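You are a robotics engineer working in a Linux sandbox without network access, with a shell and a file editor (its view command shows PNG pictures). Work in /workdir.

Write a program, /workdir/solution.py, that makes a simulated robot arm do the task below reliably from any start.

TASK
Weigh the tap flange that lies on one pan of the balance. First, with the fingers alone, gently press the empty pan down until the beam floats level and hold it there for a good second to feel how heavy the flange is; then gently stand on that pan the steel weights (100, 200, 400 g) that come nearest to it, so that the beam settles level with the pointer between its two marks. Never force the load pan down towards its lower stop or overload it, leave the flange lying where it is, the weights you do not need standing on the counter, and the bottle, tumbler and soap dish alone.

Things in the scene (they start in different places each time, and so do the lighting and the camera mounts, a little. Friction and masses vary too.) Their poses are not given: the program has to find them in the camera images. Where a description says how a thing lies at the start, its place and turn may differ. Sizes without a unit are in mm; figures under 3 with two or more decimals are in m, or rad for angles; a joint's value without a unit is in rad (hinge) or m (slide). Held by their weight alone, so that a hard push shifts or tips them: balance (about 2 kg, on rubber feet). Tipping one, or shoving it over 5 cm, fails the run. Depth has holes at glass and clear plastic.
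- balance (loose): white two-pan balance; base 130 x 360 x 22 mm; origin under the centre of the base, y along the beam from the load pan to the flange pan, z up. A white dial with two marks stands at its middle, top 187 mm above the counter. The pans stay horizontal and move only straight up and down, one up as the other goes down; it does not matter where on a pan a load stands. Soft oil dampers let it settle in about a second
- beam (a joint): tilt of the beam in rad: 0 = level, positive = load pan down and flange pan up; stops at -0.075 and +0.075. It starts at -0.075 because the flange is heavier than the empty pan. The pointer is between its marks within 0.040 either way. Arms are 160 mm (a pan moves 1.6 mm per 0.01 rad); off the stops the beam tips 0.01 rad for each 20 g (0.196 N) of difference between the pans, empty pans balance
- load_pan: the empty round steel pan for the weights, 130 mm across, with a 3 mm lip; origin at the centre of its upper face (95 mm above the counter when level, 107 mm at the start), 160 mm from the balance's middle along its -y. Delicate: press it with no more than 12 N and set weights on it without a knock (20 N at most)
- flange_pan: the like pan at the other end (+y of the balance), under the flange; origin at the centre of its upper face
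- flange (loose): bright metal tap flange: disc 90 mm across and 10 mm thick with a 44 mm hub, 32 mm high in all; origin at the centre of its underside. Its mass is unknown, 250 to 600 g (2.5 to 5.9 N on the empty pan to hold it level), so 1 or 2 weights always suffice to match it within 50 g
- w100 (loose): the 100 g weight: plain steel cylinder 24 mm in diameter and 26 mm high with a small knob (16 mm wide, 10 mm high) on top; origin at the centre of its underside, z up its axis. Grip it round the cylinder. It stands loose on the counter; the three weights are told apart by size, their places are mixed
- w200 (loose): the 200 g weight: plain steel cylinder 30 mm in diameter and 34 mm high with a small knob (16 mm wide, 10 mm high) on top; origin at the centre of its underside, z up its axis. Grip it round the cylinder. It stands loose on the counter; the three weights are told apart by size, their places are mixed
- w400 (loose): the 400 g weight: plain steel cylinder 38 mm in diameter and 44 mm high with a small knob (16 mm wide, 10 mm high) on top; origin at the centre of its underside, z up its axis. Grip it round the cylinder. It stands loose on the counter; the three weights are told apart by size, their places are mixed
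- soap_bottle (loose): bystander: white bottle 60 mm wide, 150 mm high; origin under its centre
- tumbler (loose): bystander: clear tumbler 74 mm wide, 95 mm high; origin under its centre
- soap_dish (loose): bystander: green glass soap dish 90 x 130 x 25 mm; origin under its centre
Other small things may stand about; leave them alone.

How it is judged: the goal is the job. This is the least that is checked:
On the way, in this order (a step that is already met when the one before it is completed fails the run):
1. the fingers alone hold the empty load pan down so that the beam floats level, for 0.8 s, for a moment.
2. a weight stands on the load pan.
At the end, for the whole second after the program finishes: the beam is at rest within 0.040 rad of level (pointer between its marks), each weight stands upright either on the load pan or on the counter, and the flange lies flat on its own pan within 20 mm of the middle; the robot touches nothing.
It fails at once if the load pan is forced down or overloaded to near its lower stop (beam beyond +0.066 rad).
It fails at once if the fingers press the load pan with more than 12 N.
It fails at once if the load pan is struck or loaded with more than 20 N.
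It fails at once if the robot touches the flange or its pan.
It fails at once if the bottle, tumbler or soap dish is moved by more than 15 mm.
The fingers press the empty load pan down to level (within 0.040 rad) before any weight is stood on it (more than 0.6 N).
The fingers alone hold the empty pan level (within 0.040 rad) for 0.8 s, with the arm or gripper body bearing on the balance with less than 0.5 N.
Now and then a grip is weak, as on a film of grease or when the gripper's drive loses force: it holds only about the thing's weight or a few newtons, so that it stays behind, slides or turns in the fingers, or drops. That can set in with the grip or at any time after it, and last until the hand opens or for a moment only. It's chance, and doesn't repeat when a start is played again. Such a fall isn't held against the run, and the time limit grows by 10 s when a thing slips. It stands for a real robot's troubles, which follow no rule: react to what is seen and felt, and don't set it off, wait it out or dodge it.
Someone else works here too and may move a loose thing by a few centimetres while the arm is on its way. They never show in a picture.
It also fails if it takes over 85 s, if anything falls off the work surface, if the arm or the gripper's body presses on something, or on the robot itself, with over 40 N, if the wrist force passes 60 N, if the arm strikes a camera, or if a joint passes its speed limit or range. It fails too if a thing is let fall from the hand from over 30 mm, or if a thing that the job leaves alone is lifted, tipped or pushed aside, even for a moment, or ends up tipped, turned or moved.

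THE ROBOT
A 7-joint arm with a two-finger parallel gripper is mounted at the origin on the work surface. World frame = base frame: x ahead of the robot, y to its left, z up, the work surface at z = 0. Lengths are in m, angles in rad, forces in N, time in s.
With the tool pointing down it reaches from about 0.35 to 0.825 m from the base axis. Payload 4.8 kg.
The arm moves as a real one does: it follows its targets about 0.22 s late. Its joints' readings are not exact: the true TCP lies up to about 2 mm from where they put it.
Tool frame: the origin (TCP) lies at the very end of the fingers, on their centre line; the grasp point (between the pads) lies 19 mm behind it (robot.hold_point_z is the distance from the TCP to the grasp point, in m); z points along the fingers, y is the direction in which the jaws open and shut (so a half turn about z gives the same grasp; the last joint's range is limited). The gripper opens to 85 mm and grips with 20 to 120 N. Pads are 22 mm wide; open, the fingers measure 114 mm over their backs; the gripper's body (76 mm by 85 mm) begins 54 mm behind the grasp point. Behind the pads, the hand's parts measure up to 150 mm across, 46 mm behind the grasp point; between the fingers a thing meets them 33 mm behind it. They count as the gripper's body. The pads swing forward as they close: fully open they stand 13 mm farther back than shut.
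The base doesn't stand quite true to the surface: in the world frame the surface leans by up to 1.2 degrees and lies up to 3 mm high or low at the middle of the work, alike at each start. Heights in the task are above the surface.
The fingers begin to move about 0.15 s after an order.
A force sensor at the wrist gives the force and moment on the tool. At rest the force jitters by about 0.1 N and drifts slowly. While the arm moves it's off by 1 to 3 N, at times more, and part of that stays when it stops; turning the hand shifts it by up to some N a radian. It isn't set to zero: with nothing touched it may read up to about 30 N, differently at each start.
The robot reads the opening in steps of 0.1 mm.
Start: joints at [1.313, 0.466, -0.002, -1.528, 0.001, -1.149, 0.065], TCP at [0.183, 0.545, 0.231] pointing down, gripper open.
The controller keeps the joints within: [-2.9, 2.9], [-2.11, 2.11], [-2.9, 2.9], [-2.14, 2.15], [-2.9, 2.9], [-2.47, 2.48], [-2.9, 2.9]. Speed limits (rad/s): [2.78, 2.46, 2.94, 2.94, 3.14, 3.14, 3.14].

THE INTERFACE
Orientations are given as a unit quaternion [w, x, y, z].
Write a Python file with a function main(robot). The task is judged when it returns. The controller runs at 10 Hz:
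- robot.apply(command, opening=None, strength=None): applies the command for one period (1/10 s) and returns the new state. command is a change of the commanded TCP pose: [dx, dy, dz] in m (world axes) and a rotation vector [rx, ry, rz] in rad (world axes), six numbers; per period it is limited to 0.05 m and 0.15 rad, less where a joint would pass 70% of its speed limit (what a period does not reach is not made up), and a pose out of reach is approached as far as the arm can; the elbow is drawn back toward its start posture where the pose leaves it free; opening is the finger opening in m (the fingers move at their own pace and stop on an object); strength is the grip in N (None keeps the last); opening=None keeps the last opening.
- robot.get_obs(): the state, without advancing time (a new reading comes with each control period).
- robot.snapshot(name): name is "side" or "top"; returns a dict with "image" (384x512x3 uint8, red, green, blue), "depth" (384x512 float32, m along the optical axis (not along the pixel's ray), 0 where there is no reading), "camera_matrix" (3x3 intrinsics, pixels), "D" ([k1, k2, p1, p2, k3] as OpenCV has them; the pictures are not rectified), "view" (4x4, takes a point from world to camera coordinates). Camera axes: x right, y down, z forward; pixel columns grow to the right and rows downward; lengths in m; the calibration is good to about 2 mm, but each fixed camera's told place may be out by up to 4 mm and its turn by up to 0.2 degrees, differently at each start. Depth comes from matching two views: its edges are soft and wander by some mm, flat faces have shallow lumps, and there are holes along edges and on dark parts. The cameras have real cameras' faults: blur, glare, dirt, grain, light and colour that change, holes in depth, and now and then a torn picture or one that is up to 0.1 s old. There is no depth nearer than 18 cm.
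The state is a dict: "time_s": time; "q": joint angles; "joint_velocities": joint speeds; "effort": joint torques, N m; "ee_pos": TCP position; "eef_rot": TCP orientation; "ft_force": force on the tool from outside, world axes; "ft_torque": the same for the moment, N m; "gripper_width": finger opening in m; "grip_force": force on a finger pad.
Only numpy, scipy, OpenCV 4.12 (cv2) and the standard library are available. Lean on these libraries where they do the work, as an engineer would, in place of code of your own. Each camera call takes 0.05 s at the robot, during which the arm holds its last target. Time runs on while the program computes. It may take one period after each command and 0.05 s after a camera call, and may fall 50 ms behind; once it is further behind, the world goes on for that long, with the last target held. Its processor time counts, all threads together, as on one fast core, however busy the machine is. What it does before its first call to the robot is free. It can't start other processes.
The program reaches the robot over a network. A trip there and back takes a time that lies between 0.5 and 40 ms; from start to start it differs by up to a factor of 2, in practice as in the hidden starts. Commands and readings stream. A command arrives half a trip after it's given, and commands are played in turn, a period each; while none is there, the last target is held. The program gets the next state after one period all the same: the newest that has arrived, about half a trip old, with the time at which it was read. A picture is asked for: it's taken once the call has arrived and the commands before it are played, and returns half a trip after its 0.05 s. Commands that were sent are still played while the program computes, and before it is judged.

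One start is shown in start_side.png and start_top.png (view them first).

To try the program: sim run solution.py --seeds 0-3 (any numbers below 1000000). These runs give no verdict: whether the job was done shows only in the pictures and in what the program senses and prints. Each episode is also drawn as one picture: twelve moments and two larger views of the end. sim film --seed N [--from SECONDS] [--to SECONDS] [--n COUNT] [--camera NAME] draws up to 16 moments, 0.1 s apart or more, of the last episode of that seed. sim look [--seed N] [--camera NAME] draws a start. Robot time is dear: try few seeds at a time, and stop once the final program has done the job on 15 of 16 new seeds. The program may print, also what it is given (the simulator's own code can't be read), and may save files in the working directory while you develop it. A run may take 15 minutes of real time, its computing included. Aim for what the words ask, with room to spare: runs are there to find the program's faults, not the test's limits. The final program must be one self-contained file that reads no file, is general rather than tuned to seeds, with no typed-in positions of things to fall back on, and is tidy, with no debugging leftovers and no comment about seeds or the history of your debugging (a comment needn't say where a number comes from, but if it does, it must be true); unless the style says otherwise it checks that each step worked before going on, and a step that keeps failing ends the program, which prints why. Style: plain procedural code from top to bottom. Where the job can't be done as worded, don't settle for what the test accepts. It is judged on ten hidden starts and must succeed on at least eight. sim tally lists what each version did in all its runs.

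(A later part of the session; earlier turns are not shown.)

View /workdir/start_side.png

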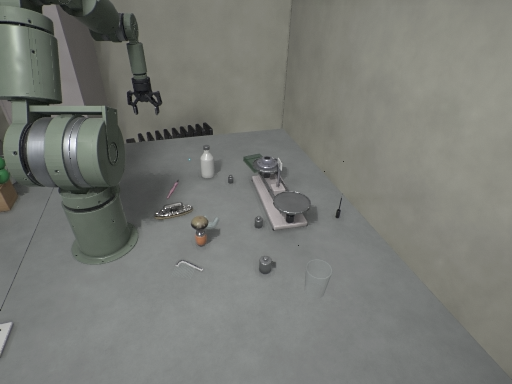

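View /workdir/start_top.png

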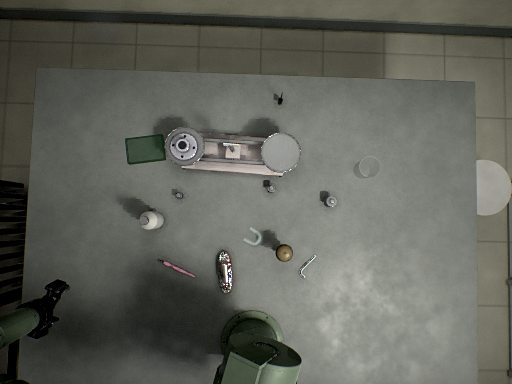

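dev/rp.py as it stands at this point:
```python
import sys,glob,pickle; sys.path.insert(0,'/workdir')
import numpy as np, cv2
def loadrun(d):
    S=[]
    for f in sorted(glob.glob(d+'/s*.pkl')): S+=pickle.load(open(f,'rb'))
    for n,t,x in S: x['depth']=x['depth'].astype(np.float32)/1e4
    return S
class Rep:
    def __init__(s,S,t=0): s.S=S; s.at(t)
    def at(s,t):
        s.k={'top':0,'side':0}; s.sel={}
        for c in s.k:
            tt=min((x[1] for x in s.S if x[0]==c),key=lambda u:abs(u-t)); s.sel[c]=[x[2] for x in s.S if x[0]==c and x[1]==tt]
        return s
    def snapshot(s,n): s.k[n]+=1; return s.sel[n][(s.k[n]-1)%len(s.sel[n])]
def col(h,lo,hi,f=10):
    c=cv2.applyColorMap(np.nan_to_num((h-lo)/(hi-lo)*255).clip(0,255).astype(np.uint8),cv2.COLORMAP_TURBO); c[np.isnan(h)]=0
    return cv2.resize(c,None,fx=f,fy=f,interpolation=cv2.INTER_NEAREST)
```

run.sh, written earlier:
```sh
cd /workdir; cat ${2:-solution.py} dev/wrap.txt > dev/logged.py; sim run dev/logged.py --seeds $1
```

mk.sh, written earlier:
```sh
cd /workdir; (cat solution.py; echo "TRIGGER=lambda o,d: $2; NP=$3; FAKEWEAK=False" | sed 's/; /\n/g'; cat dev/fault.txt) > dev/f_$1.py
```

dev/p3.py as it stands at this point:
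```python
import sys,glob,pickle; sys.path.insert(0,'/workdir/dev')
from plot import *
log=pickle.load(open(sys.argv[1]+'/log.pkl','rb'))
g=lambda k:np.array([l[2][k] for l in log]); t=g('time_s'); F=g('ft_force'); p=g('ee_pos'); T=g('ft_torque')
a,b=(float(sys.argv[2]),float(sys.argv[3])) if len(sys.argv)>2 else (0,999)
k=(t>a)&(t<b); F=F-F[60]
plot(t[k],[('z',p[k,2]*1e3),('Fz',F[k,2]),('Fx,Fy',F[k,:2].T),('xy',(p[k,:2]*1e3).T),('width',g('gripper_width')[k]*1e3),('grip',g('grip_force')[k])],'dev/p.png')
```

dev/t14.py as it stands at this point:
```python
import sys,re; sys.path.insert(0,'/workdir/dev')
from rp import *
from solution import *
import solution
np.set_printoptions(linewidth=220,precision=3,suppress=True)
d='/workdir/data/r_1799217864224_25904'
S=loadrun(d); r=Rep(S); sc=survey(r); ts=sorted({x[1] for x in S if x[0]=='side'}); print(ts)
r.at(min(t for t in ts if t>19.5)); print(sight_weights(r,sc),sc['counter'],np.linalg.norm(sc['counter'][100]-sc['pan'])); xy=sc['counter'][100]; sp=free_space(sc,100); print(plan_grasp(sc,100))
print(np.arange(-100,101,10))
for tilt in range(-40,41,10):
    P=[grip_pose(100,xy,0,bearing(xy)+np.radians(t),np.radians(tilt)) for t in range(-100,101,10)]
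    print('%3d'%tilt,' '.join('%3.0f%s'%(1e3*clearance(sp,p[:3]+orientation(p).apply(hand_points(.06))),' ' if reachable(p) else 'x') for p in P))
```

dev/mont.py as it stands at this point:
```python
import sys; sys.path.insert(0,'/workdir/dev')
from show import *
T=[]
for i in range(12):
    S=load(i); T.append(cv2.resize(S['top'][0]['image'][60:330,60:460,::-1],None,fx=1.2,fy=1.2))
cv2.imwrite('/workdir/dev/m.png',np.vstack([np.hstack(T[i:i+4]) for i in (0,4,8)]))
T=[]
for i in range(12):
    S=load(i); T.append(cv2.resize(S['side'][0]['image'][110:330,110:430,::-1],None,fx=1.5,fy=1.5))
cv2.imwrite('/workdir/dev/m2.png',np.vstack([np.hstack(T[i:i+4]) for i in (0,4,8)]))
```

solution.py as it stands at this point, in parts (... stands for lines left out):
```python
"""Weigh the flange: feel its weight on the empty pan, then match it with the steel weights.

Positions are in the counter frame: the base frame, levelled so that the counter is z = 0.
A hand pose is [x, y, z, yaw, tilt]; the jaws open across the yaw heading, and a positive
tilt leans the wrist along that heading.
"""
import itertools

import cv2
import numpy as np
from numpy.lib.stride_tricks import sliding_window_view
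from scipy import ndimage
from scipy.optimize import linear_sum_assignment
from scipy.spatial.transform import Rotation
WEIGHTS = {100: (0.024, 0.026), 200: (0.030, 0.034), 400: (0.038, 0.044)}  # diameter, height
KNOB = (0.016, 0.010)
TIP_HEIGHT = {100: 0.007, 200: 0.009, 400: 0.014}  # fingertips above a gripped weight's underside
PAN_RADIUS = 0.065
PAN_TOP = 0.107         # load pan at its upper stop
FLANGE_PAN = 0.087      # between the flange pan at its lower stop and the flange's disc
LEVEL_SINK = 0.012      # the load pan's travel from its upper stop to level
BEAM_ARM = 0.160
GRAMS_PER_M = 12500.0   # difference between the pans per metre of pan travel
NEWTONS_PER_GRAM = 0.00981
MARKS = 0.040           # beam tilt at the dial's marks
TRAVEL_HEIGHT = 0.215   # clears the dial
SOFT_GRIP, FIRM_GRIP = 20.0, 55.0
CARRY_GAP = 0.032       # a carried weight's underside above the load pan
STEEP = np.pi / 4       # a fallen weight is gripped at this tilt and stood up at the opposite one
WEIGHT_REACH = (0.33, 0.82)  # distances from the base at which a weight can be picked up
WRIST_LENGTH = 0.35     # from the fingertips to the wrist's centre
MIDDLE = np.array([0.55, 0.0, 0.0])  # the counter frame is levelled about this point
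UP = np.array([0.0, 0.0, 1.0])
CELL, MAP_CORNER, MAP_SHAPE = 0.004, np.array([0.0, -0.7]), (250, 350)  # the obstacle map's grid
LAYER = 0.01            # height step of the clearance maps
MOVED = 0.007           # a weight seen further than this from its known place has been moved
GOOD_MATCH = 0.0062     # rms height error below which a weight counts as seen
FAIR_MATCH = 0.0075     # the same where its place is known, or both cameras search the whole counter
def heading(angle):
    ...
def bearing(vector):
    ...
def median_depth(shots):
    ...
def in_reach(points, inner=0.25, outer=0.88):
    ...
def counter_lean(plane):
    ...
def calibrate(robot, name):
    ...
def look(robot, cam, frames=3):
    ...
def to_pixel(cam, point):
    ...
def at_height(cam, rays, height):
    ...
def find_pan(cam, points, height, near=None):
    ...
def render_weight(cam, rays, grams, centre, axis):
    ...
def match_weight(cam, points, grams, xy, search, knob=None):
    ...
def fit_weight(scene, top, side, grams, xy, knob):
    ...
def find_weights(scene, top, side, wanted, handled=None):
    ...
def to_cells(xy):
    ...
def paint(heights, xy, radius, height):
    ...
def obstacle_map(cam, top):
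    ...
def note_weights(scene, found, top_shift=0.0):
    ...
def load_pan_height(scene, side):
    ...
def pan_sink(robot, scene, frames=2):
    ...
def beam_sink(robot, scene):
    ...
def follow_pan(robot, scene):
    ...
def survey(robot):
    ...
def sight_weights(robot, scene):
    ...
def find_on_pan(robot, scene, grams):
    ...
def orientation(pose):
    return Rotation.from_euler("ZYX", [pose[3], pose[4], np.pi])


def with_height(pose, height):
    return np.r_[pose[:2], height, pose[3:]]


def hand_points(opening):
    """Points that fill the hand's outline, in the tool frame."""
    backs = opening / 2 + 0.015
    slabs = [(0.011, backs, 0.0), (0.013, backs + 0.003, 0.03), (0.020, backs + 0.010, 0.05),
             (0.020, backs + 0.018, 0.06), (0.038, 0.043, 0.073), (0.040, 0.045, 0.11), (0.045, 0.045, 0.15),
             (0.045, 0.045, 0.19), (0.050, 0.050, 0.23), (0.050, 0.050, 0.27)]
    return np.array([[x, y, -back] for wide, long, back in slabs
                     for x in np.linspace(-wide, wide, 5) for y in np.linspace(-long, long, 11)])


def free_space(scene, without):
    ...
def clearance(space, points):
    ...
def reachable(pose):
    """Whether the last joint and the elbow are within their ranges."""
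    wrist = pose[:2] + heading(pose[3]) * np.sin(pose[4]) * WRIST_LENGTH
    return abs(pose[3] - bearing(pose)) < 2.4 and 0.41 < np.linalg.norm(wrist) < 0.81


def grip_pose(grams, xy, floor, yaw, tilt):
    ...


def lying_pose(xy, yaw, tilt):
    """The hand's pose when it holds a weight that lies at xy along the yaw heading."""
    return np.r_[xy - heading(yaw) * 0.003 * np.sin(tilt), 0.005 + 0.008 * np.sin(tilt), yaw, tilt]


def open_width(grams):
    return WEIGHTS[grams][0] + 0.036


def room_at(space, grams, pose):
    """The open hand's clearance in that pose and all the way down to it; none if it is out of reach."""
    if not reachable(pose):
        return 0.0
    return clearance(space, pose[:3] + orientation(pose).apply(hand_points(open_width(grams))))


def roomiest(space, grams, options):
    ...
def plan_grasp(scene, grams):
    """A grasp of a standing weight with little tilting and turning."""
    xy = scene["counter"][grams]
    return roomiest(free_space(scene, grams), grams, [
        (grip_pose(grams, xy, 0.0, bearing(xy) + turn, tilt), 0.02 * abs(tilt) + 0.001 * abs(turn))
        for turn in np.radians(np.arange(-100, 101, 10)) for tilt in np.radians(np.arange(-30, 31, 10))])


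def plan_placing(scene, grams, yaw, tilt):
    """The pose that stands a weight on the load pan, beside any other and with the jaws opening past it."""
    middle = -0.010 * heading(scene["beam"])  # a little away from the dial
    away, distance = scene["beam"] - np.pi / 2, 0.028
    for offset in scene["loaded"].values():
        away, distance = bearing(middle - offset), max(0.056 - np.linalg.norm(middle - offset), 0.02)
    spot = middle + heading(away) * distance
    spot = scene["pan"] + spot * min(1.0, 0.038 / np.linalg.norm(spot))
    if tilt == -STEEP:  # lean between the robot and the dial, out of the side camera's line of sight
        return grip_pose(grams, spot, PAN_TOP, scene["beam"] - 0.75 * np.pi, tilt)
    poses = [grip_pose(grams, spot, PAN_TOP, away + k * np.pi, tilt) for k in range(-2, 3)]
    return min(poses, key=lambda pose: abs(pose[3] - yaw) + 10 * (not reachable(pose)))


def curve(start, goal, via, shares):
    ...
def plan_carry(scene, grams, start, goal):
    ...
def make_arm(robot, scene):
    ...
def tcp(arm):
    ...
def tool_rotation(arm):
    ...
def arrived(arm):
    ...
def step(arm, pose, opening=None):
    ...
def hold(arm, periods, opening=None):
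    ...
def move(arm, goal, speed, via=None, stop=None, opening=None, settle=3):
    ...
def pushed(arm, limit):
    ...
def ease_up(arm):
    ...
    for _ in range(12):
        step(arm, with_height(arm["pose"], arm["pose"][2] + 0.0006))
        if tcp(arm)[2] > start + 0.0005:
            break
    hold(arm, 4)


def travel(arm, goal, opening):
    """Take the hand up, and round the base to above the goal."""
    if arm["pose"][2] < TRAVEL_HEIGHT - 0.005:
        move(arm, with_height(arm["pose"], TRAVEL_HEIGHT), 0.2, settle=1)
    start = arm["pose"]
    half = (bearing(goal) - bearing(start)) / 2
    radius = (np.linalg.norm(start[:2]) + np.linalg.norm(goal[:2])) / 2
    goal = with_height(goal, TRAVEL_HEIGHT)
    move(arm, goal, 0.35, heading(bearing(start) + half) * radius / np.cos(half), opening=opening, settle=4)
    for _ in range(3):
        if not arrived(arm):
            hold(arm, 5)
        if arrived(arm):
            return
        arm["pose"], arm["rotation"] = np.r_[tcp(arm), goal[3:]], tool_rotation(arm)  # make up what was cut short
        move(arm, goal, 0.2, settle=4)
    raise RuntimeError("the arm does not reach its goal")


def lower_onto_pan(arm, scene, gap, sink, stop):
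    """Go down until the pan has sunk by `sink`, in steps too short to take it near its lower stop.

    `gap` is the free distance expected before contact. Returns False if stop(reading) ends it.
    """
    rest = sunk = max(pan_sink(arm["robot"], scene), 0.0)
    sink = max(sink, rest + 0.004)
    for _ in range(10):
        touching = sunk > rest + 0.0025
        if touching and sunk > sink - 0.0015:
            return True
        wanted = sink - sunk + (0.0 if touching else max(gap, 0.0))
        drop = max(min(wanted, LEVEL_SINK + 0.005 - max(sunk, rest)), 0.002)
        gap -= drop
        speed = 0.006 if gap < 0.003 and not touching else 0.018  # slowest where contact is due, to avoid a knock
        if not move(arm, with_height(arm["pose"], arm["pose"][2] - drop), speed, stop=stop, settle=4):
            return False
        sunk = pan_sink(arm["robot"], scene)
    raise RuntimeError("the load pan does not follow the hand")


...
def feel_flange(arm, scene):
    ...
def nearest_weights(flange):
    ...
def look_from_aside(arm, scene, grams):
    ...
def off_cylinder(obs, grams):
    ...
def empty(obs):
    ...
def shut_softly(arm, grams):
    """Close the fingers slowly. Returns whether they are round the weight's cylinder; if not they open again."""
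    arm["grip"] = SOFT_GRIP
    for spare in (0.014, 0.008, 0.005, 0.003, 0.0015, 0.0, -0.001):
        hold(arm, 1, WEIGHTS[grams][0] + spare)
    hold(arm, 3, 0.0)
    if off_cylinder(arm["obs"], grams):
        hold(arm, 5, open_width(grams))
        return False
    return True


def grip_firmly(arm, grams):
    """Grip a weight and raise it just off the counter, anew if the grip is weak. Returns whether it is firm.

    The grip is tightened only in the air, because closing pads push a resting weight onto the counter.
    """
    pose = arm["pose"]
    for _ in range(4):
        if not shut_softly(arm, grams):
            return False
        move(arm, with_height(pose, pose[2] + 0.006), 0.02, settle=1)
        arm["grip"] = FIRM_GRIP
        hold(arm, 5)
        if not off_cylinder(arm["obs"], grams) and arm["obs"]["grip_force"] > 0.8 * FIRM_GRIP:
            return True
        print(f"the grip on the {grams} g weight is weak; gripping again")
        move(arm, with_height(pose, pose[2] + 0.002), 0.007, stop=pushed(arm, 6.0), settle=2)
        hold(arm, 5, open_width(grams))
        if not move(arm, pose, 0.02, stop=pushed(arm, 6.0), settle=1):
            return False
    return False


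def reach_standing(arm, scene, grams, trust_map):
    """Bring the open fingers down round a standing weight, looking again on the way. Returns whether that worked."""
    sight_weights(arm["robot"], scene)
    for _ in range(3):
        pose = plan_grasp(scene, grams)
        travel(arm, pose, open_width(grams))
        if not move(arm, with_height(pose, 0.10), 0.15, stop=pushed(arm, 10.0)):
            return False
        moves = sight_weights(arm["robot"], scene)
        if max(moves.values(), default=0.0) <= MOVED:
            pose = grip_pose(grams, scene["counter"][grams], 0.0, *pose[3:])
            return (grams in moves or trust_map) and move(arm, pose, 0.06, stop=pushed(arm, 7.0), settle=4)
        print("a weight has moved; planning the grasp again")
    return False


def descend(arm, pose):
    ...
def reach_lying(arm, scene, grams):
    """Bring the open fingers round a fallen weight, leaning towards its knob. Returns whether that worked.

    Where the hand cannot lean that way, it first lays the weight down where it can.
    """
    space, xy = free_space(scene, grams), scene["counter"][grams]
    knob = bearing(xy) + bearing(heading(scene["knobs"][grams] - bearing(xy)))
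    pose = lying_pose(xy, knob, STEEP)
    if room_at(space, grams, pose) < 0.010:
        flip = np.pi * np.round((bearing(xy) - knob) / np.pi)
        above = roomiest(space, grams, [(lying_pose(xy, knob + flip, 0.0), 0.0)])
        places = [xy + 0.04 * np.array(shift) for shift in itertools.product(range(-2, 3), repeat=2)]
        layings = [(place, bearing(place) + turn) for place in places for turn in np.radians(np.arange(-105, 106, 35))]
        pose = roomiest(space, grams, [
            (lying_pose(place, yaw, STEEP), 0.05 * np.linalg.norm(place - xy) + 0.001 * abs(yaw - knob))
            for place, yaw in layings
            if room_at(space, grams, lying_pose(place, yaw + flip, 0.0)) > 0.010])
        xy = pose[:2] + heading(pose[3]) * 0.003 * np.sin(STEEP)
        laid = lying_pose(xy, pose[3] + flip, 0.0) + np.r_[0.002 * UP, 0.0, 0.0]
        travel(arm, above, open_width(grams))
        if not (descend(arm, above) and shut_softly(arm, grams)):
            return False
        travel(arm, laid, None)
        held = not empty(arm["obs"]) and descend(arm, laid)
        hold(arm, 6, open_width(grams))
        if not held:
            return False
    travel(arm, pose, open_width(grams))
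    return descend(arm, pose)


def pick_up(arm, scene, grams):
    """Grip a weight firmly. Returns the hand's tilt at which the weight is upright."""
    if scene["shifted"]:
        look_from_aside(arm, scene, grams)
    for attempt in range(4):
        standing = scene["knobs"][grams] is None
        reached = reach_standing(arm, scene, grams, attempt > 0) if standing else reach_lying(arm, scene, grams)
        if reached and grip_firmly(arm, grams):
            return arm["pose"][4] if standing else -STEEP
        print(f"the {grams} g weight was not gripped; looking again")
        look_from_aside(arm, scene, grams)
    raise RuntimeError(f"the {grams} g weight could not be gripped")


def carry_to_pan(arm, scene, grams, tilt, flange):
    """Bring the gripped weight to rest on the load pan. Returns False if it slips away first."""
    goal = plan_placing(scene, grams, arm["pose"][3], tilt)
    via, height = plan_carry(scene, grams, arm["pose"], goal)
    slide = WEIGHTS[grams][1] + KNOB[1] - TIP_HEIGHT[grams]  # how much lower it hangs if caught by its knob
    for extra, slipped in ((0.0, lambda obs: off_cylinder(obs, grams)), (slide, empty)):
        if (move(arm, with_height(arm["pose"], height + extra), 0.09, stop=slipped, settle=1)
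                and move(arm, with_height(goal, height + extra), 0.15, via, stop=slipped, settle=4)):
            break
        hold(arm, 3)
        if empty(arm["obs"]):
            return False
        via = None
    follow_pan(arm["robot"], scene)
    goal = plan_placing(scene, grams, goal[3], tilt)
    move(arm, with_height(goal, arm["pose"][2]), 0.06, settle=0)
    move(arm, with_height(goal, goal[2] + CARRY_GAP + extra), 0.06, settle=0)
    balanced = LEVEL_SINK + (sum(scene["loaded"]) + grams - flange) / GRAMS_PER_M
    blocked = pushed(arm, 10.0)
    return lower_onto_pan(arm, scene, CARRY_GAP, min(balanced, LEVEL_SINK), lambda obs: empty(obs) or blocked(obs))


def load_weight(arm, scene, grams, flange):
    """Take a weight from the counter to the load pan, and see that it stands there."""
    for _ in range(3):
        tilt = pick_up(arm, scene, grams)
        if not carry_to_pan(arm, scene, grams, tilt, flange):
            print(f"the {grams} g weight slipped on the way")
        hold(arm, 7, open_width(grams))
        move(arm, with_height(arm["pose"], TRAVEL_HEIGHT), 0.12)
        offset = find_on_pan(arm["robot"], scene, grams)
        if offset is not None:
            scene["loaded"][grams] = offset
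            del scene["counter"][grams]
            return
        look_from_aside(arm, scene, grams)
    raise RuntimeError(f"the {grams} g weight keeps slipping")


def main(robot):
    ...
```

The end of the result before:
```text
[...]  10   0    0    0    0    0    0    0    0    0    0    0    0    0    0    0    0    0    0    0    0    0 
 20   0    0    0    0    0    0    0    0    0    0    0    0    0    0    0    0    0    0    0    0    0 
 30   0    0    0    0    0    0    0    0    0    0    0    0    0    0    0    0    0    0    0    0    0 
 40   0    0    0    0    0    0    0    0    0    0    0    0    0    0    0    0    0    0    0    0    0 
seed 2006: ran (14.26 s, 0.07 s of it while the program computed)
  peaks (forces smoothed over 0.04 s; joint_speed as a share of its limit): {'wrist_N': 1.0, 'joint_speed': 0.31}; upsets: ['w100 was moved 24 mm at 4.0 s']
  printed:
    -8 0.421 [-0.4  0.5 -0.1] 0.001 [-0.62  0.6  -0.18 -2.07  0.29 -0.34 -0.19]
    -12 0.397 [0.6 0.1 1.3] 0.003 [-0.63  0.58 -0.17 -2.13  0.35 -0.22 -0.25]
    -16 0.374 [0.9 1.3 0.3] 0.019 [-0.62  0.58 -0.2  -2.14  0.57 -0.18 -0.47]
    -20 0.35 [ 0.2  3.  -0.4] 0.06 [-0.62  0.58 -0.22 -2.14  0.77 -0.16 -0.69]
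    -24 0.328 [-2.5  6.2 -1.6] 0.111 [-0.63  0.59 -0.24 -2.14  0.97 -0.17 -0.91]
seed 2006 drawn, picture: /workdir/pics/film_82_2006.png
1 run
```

```bash
cd /workdir; python3 - <<'E'
s=open('/workdir/solution.py').read()
def rep(a,b,n=1):
    global s
    assert s.count(a)==n,(a,s.count(a)); s=s.replace(a,b)
def between(a,b,new):
    global s
    i=s.index(a); j=s.index(b,i); s=s[:i]+new+s[j:]
rep('0.41 < np.linalg.norm(wrist)','0.39 < np.linalg.norm(wrist)')
rep('CARRY_GAP = ','WIDE, NARROW = 0.036, 0.020  # how much wider than a weight the fingers open\nCARRY_GAP = ')
between('def open_width','def plan_placing','''def room_at(space, pose, opening):
    """The open hand's clearance in that pose and all the way down to it; none if it is out of reach."""
    if not reachable(pose):
        return 0.0
    return clearance(space, pose[:3] + orientation(pose).apply(hand_points(opening)))


def roomiest(space, options):
    """Of (pose, opening, penalty) options, the pose and opening with room to spare and the least penalty."""
    rooms = [room_at(space, pose, opening) for pose, opening, _ in options]
    scored = [(min(room, 0.022) - option[2], option) for room, option in zip(rooms, options) if room > 0]
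    if not scored:
        raise RuntimeError("there is no room for the hand at the weight")
    return max(scored, key=lambda entry: entry[0])[1][:2]


def plan_grasp(scene, grams):
    """Pose and opening for a standing weight: upright and wide open unless it stands in a tight spot."""
    xy = scene["counter"][grams]
    choices = itertools.product(np.radians(np.arange(-100, 101, 10)), np.radians(np.arange(-30, 31, 5)), (WIDE, NARROW))
    return roomiest(free_space(scene, grams), [
        (grip_pose(grams, xy, 0.0, bearing(xy) + turn, tilt), WEIGHTS[grams][0] + spare,
         0.001 * abs(turn) + 0.015 * abs(tilt) + 0.003 * (spare == NARROW)) for turn, tilt, spare in choices])


''')
rep('def hand_points(opening):','@functools.cache\ndef hand_points(opening):')
rep('import itertools','import functools\nimport itertools')
rep('''    arm["grip"] = SOFT_GRIP
    for spare''','''    arm["grip"], opening = SOFT_GRIP, arm["obs"]["gripper_width"]
    for spare''')
rep('''        hold(arm, 5, open_width(grams))
        return False''','''        hold(arm, 5, opening)
        return False''')
rep('''    pose = arm["pose"]
    for _ in range(4):''','''    pose, opening = arm["pose"], arm["obs"]["gripper_width"]
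    for _ in range(4):''')
rep('hold(arm, 5, open_width(grams))','hold(arm, 5, opening)')
rep('''        pose = plan_grasp(scene, grams)
        travel(arm, pose, open_width(grams))''','''        pose, opening = plan_grasp(scene, grams)
        travel(arm, pose, opening)''')
between('    space, xy = free_space(scene, grams), scene["counter"][grams]','def pick_up','''    space, xy, opening = free_space(scene, grams), scene["counter"][grams], WEIGHTS[grams][0] + WIDE
    knob = bearing(xy) + bearing(heading(scene["knobs"][grams] - bearing(xy)))
    pose = lying_pose(xy, knob, STEEP)
    if room_at(space, pose, opening) < 0.010:
        flip = np.pi * np.round((bearing(xy) - knob) / np.pi)
        above, _ = roomiest(space, [(lying_pose(xy, knob + flip, 0.0), opening, 0.0)])
        places = [xy + 0.04 * np.array(shift) for shift in itertools.product(range(-2, 3), repeat=2)]
        layings = [(place, bearing(place) + turn) for place in places for turn in np.radians(np.arange(-105, 106, 35))]
        pose, _ = roomiest(space, [
            (lying_pose(place, yaw, STEEP), opening, 0.05 * np.linalg.norm(place - xy) + 0.001 * abs(yaw - knob))
            for place, yaw in layings if room_at(space, lying_pose(place, yaw + flip, 0.0), opening) > 0.010])
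        xy = pose[:2] + heading(pose[3]) * 0.003 * np.sin(STEEP)
        laid = with_height(lying_pose(xy, pose[3] + flip, 0.0), above[2] + 0.002)
        travel(arm, above, opening)
        if not (descend(arm, above) and shut_softly(arm, grams)):
            return False
        travel(arm, laid, None)
        held = not empty(arm["obs"]) and descend(arm, laid)
        hold(arm, 6, opening)
        if not held:
            return False
    travel(arm, pose, opening)
    return descend(arm, pose)


''')
rep('hold(arm, 7, open_width(grams))','hold(arm, 7, WEIGHTS[grams][0] + WIDE)')
assert 'open_width' not in s
open('/workdir/solution.py','w').write(s)
E
cat > dev/t15.py <<'E'
import sys,re,time; sys.path.insert(0,'/workdir/dev')
from rp import *
from solution import *
np.set_printoptions(linewidth=220,precision=3,suppress=True)
S=loadrun('/workdir/data/r_1799217864224_25904'); r=Rep(S); sc=survey(r); r.at(20); sight_weights(r,sc); xy=sc['counter'][100].copy()
for d in ((0,0),(.002,0),(.004,0),(.006,0),(0,.004),(0,-.004),(.004,.004)):
    sc['counter'][100]=xy+d; t0=time.time()
    try: p,o=plan_grasp(sc,100); print(d,p,o,room_at(free_space(sc,100),p,o),'%.2f s'%(time.time()-t0))
    except RuntimeError as e: print(d,e)
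# how often a 100 g weight moved by 15-35 mm (and still 12 mm clear of things) has no grasp
rng=np.random.default_rng(0); R=[]; N=[]
for d in sorted(glob.glob('data/r_*')):
    sc=survey(Rep(loadrun(d)))
    for g in WEIGHTS: p,o=plan_grasp(sc,g); N.append((room_at(free_space(sc,g),p,o),abs(p[4]),o-WEIGHTS[g][0]))
    x0=sc['counter'][100].copy(); sp=free_space(sc,100)
    for k in range(8):
        xy=x0+heading(rng.uniform(0,7))*rng.uniform(.015,.035)
        if clearance(sp,np.array([[*xy,.02]]))<.022: continue
        sc['counter'][100]=xy
        try: p,o=plan_grasp(sc,100); R.append(room_at(sp,p,o))
        except RuntimeError: R.append(0)
R=np.array(R); N=np.array(N); print(len(R),(R==0).sum(),(R<.008).sum(),np.percentile(R,[1,5,25])); print('unmoved',N[:,0].min(),(N[:,1]>0).mean(),(N[:,2]<.03).mean())
E
python3 dev/t15.py; awk 'length>120' solution.py; sim run solution.py --seeds 2006
```

```text
(0, 0) [ 0.463 -0.121  0.008 -0.081 -0.175] 0.06 0.004 0.06 s
(0.002, 0) [ 0.465 -0.121  0.009 -0.254 -0.262] 0.06 0.004 0.06 s
(0.004, 0) [ 0.467 -0.121  0.009 -0.079 -0.262] 0.06 0.004 0.07 s
(0.006, 0) [ 0.469 -0.121  0.009 -0.078 -0.262] 0.06 0.004 0.06 s
(0, 0.004) [ 0.463 -0.117  0.008 -0.073 -0.175] 0.044 0.004 0.06 s
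(0, -0.004) [ 0.463 -0.125  0.008 -0.089 -0.175] 0.06 0.004 0.06 s
(0.004, 0.004) [ 0.467 -0.117  0.009 -0.245 -0.262] 0.06 0.004 0.06 s
320 0 1 [0.011 0.02  0.025]
unmoved 0.020787600427865982 0.10569105691056911 0.008130081300813009
seed 2006: ran (65.01 s, 0.07 s of it while the program computed)
  peaks (forces smoothed over 0.04 s; joint_speed as a share of its limit): {'wrist_N': 10.67, 'joint_speed': 0.6}; upsets: ['w100 was moved 24 mm at 3.7 s']
  printed:
    the flange feels like 534 g; loading (100, 400)
    the grip on the 100 g weight is weak; gripping again
    done: the beam stands at -0.016 rad, so the flange weighs 533 g
seed 2006 drawn, picture: /workdir/pics/film_83_2006.png
1 run
```

```bash
cd /workdir; python3 - <<'E'
s=open('/workdir/solution.py').read()
def rep(a,b,n=1):
    global s
    assert s.count(a)==n,(a,s.count(a)); s=s.replace(a,b)
def between(a,b,new):
    global s
    i=s.index(a); j=s.index(b,i); s=s[:i]+new+s[j:]
between('def travel(','def lower_onto_pan','''def catch_up(arm):
    """Check that the hand has arrived, and make up whatever the joints' speed limits cut short."""
    goal = arm["pose"]
    for _ in range(3):
        if not arrived(arm):
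            hold(arm, 5)
        if arrived(arm):
            return
        arm["pose"], arm["rotation"] = np.r_[tcp(arm), goal[3:]], tool_rotation(arm)
        move(arm, goal, 0.1, settle=4)
    raise RuntimeError("the arm does not reach its goal")


def travel(arm, goal, opening):
    """Take the hand up, and round the base to above the goal."""
    if arm["pose"][2] < TRAVEL_HEIGHT - 0.005:
        move(arm, with_height(arm["pose"], TRAVEL_HEIGHT), 0.2, settle=1)
    start = arm["pose"]
    half = (bearing(goal) - bearing(start)) / 2
    radius = (np.linalg.norm(start[:2]) + np.linalg.norm(goal[:2])) / 2
    via = heading(bearing(start) + half) * radius / np.cos(half)
    move(arm, with_height(goal, TRAVEL_HEIGHT), 0.35, via, opening=opening, settle=4)
    catch_up(arm)


''')
rep('''        if max(moves.values(), default=0.0) <= MOVED:
''','''        if max(moves.values(), default=0.0) <= MOVED:
            hold(arm, 1)
            catch_up(arm)
''')
rep('''        via = None
    follow_pan''','''        via = None
    catch_up(arm)
    follow_pan''')
open('/workdir/solution.py','w').write(s)
E
bash dev/mk.sh a "d>0.05" 2; bash dev/run.sh 2004,1013 dev/f_a.py; sim tally | tail -2
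```

```text
seed 2004: ran (65.32 s, 0.26 s of it while the program computed)
  peaks (forces smoothed over 0.04 s; joint_speed as a share of its limit): {'wrist_N': 34.9, 'joint_speed': 0.25}; upsets: ['w100 was moved 35 mm at 40.4 s']
  printed:
    the flange feels like 376 g; loading (400,)
    FAULT 30.75 [ 0.44524664 -0.28927775  0.16087172]
    the 400 g weight slipped on the way
    a weight has moved; planning the grasp again
    done: the beam stands at +0.021 rad, so the flange weighs 359 g
    /workdir/data/r_1799218194947_1433
seed 1013: ran (74.03 s, 0.25 s of it while the program computed)
  peaks (forces smoothed over 0.04 s; joint_speed as a share of its limit): {'wrist_N': 15.27, 'joint_speed': 0.45}; upsets: ['w100 was moved 30 mm at 6.0 s']
  printed:
    the flange feels like 404 g; loading (400,)
    FAULT 30.025 [0.51617955 0.03939739 0.15729648]
    the 400 g weight slipped on the way
    done: the beam stands at +0.003 rad, so the flange weighs 393 g
    /workdir/data/r_1799218207037_1432
seed 1013 drawn, picture: /workdir/pics/film_85_1013.png
seed 2004 drawn, picture: /workdir/pics/film_85_2004.png
2 run
version 22, dev/logged.py: 2 runs, on seeds 1013,2004; peak wrist force 35 N, highest fall 115 mm, largest shift of a thing to be left alone 0 mm
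The program as it stands hasn't run.
```

```bash
cd /workdir; python3 dev/p3.py data/r_1799218194947_1433 20 64
```

View /workdir/dev/p.png

View /workdir/pics/film_85_1013.png

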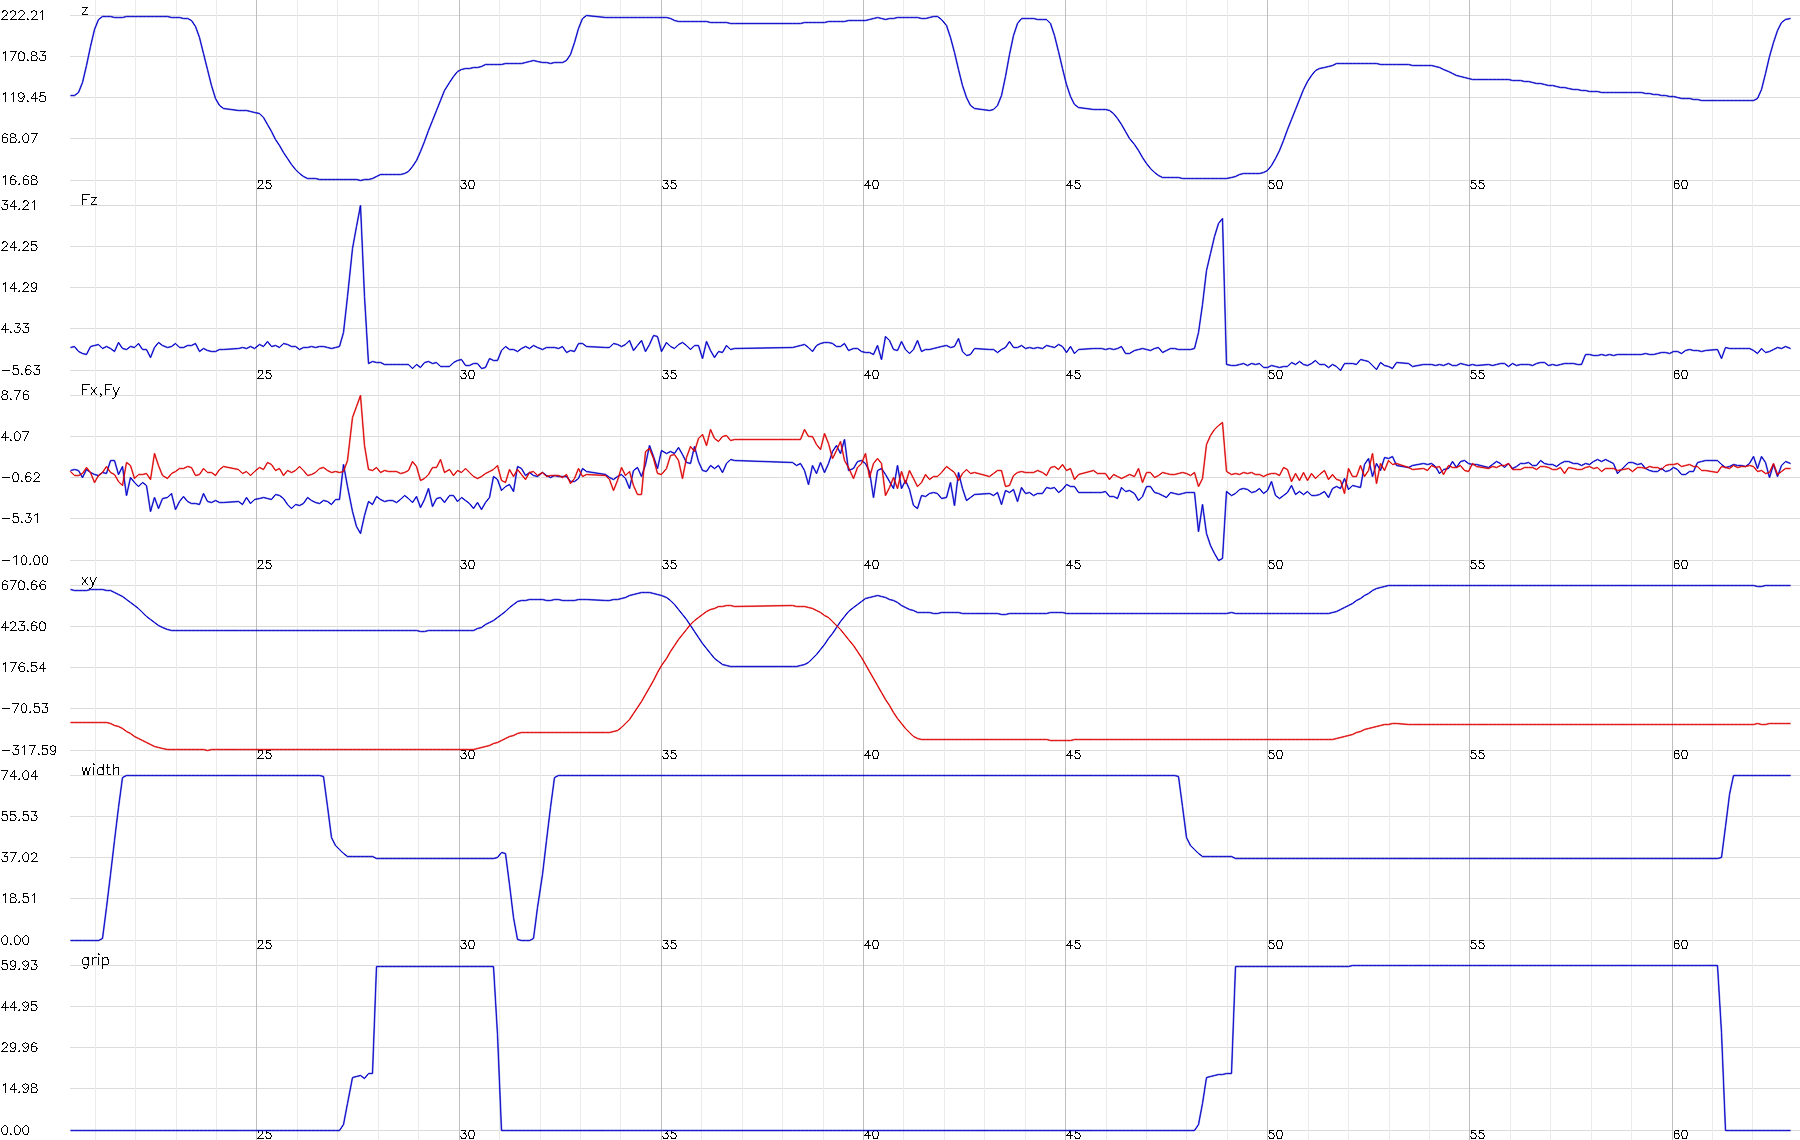

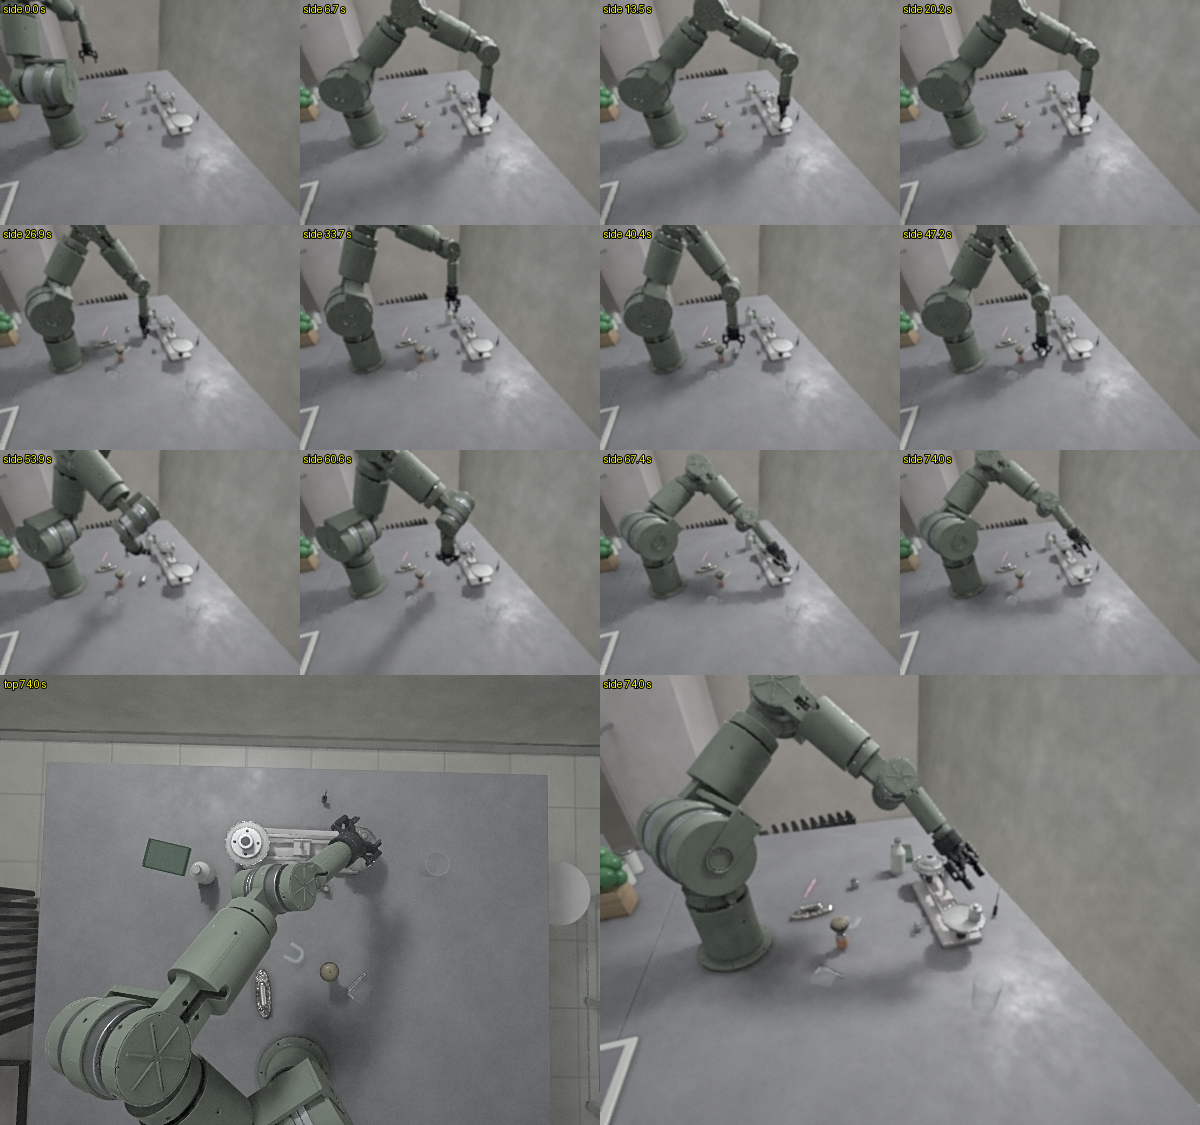

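```bash
cd /workdir; awk 'length>120' solution.py; grep -n "print(" solution.py; md5sum solution.py; sim run solution.py --seeds 3000-3007 | grep -v drawn
```

```text
266:                print(f"the load pan has moved by {np.round(shift * 1000)} mm")
601:        print("the pan was not held level with a steady force; pressing again")
658:        print(f"the grip on the {grams} g weight is weak; gripping again")
680:        print("a weight has moved; planning the grasp again")
729:        print(f"the {grams} g weight was not gripped; looking again")
762:            print(f"the {grams} g weight slipped on the way")
780:        print(f"the flange feels like {flange:.0f} g; loading {chosen}")
786:        print(f"done: the beam stands at {tilt:+.3f} rad, so the flange weighs "
789:        print(f"stopped: {reason}")
f7a20c64564319ec89ca72a2147c8ea6  solution.py
seed 3000: ran (43.38 s, 0.06 s of it while the program computed)
  peaks (forces smoothed over 0.04 s; joint_speed as a share of its limit): {'wrist_N': 8.68, 'joint_speed': 0.32}; upsets: ['w100 was moved 17 mm at 5.5 s']
  printed:
    the flange feels like 406 g; loading (400,)
    done: the beam stands at +0.006 rad, so the flange weighs 388 g
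seed 3001: ran (63.39 s, 0.07 s of it while the program computed)
  peaks (forces smoothed over 0.04 s; joint_speed as a share of its limit): {'wrist_N': 8.23, 'joint_speed': 0.29}
  printed:
    the flange feels like 571 g; loading (200, 400)
    done: the beam stands at +0.010 rad, so the flange weighs 579 g
seed 3002: ran (63.61 s)
  peaks (forces smoothed over 0.04 s; joint_speed as a share of its limit): {'wrist_N': 5.79, 'joint_speed': 0.35}
  printed:
    the flange feels like 280 g; loading (100, 200)
    done: the beam stands at +0.005 rad, so the flange weighs 290 g
seed 3003: ran (62.01 s, 0.06 s of it while the program computed)
  peaks (forces smoothed over 0.04 s; joint_speed as a share of its limit): {'wrist_N': 7.06, 'joint_speed': 0.33}
  printed:
    the flange feels like 466 g; loading (100, 400)
    done: the beam stands at +0.007 rad, so the flange weighs 485 g
seed 3004: ran (64.18 s, 0.06 s of it while the program computed)
  peaks (forces smoothed over 0.04 s; joint_speed as a share of its limit): {'wrist_N': 21.79, 'joint_speed': 0.27}
  printed:
    the flange feels like 561 g; loading (200, 400)
    done: the beam stands at +0.019 rad, so the flange weighs 562 g
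seed 3005: ran (64.53 s, 0.06 s of it while the program computed)
  peaks (forces smoothed over 0.04 s; joint_speed as a share of its limit): {'wrist_N': 27.78, 'joint_speed': 0.25}; upsets: ['w100 was moved 35 mm at 22.4 s']
  printed:
    the flange feels like 466 g; loading (100, 400)
    a weight has moved; planning the grasp again
    done: the beam stands at +0.015 rad, so the flange weighs 469 g
seed 3006: ran (66.42 s, 0.07 s of it while the program computed)
  peaks (forces smoothed over 0.04 s; joint_speed as a share of its limit): {'wrist_N': 13.39, 'joint_speed': 0.31}; upsets: ['w100 was moved 27 mm at 22.9 s']
  printed:
    the flange feels like 311 g; loading (100, 200)
    a weight has moved; planning the grasp again
    done: the beam stands at -0.004 rad, so the flange weighs 307 g
seed 3007: ran (43.53 s, 0.07 s of it while the program computed)
  peaks (forces smoothed over 0.04 s; joint_speed as a share of its limit): {'wrist_N': 25.72, 'joint_speed': 0.25}; upsets: ['w100 was moved 22 mm at 5.4 s']
  printed:
    the flange feels like 398 g; loading (400,)
    done: the beam stands at +0.002 rad, so the flange weighs 396 g
8 run
```

```bash
cd /workdir; sim run solution.py --seeds 3008-3015 | grep -v drawn; sim tally | tail -1; md5sum solution.py; python3 - <<'E'
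import cv2,glob,numpy as np
T=[]
for s in range(3000,3016):
    im=cv2.imread(sorted(glob.glob(f'/workdir/pics/film_*_{s}.png'))[-1]); c=cv2.resize(im[800:1060,780:1080],None,fx=1.6,fy=1.45,interpolation=cv2.INTER_CUBIC)
    cv2.putText(c,str(s),(5,20),0,.7,(0,255,255),2); T.append(c)
cv2.imwrite('/workdir/dev/m.png',np.vstack([np.hstack(T[i:i+4]) for i in range(0,16,4)]))
E
```

View /workdir/dev/m.png

```text
seed 3008: ran (65.95 s, 0.06 s of it while the program computed)
  peaks (forces smoothed over 0.04 s; joint_speed as a share of its limit): {'wrist_N': 21.52, 'joint_speed': 0.38}; upsets: ['w100 was moved 26 mm at 21.9 s']
  printed:
    the flange feels like 306 g; loading (100, 200)
    a weight has moved; planning the grasp again
    done: the beam stands at -0.013 rad, so the flange weighs 326 g
seed 3009: ran (63.09 s, 0.09 s of it while the program computed)
  peaks (forces smoothed over 0.04 s; joint_speed as a share of its limit): {'wrist_N': 5.37, 'joint_speed': 0.35}; upsets: ['w100 was moved 21 mm at 3.8 s']
  printed:
    the flange feels like 338 g; loading (100, 200)
    done: the beam stands at -0.022 rad, so the flange weighs 345 g
seed 3010: ran (44.79 s, 0.07 s of it while the program computed)
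  peaks (forces smoothed over 0.04 s; joint_speed as a share of its limit): {'wrist_N': 7.78, 'joint_speed': 0.34}; upsets: ['w100 was moved 18 mm at 22.5 s']
  printed:
    the flange feels like 390 g; loading (400,)
    a weight has moved; planning the grasp again
    done: the beam stands at +0.010 rad, so the flange weighs 381 g
seed 3011: ran (44.38 s, 0.05 s of it while the program computed)
  peaks (forces smoothed over 0.04 s; joint_speed as a share of its limit): {'wrist_N': 16.25, 'joint_speed': 0.25}; upsets: ['w100 was moved 27 mm at 2.8 s']
  printed:
    the flange feels like 391 g; loading (400,)
    the grip on the 400 g weight is weak; gripping again
    done: the beam stands at +0.011 rad, so the flange weighs 379 g
seed 3012: ran (61.58 s, 0.06 s of it while the program computed)
  peaks (forces smoothed over 0.04 s; joint_speed as a share of its limit): {'wrist_N': 14.99, 'joint_speed': 0.3}
  printed:
    the flange feels like 497 g; loading (100, 400)
    done: the beam stands at +0.007 rad, so the flange weighs 486 g
seed 3013: ran (62.08 s, 0.07 s of it while the program computed)
  peaks (forces smoothed over 0.04 s; joint_speed as a share of its limit): {'wrist_N': 10.58, 'joint_speed': 0.44}
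  printed:
    the flange feels like 259 g; loading (100, 200)
    done: the beam stands at +0.016 rad, so the flange weighs 268 g
seed 3014: ran (62.54 s, 0.05 s of it while the program computed)
  peaks (forces smoothed over 0.04 s; joint_speed as a share of its limit): {'wrist_N': 27.81, 'joint_speed': 0.3}; upsets: ['w100 was moved 22 mm at 3.1 s']
  printed:
    the flange feels like 471 g; loading (100, 400)
    done: the beam stands at +0.001 rad, so the flange weighs 498 g
seed 3015: ran (41.71 s, 0.06 s of it while the program computed)
  peaks (forces smoothed over 0.04 s; joint_speed as a share of its limit): {'wrist_N': 11.74, 'joint_speed': 0.26}; upsets: ['w100 was moved 17 mm at 7.1 s']
  printed:
    the flange feels like 398 g; loading (400,)
    done: the beam stands at +0.012 rad, so the flange weighs 376 g
8 run
version 23, solution.py as it stands: 16 runs, on seeds 3000-3015; peak wrist force 28 N, highest fall 1 mm, largest shift of a thing to be left alone 0 mm
f7a20c64564319ec89ca72a2147c8ea6  solution.py
```

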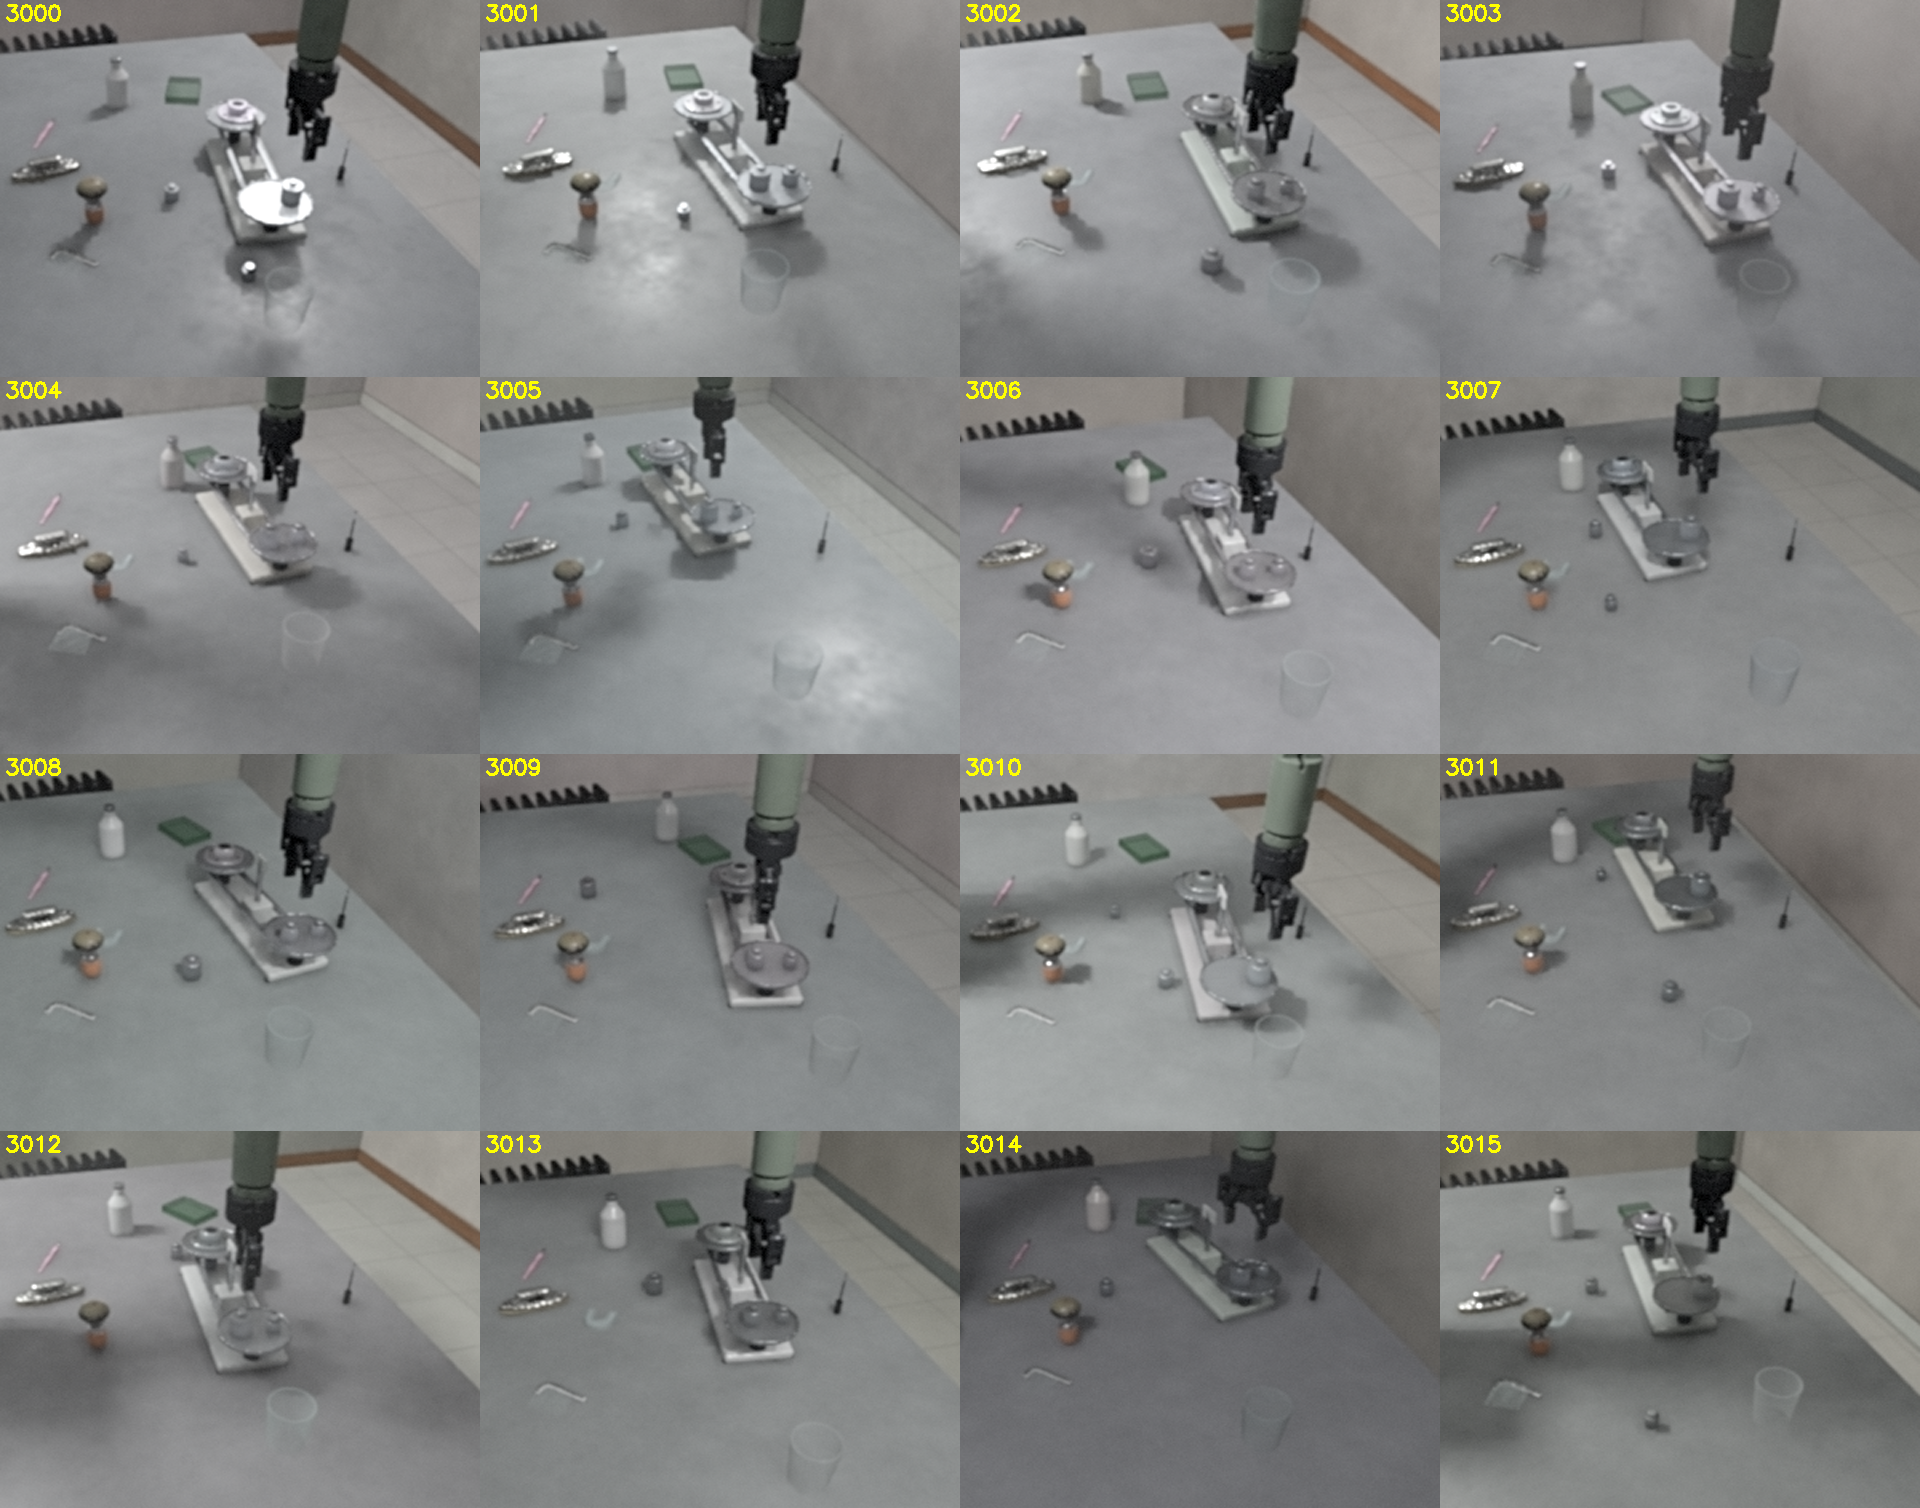

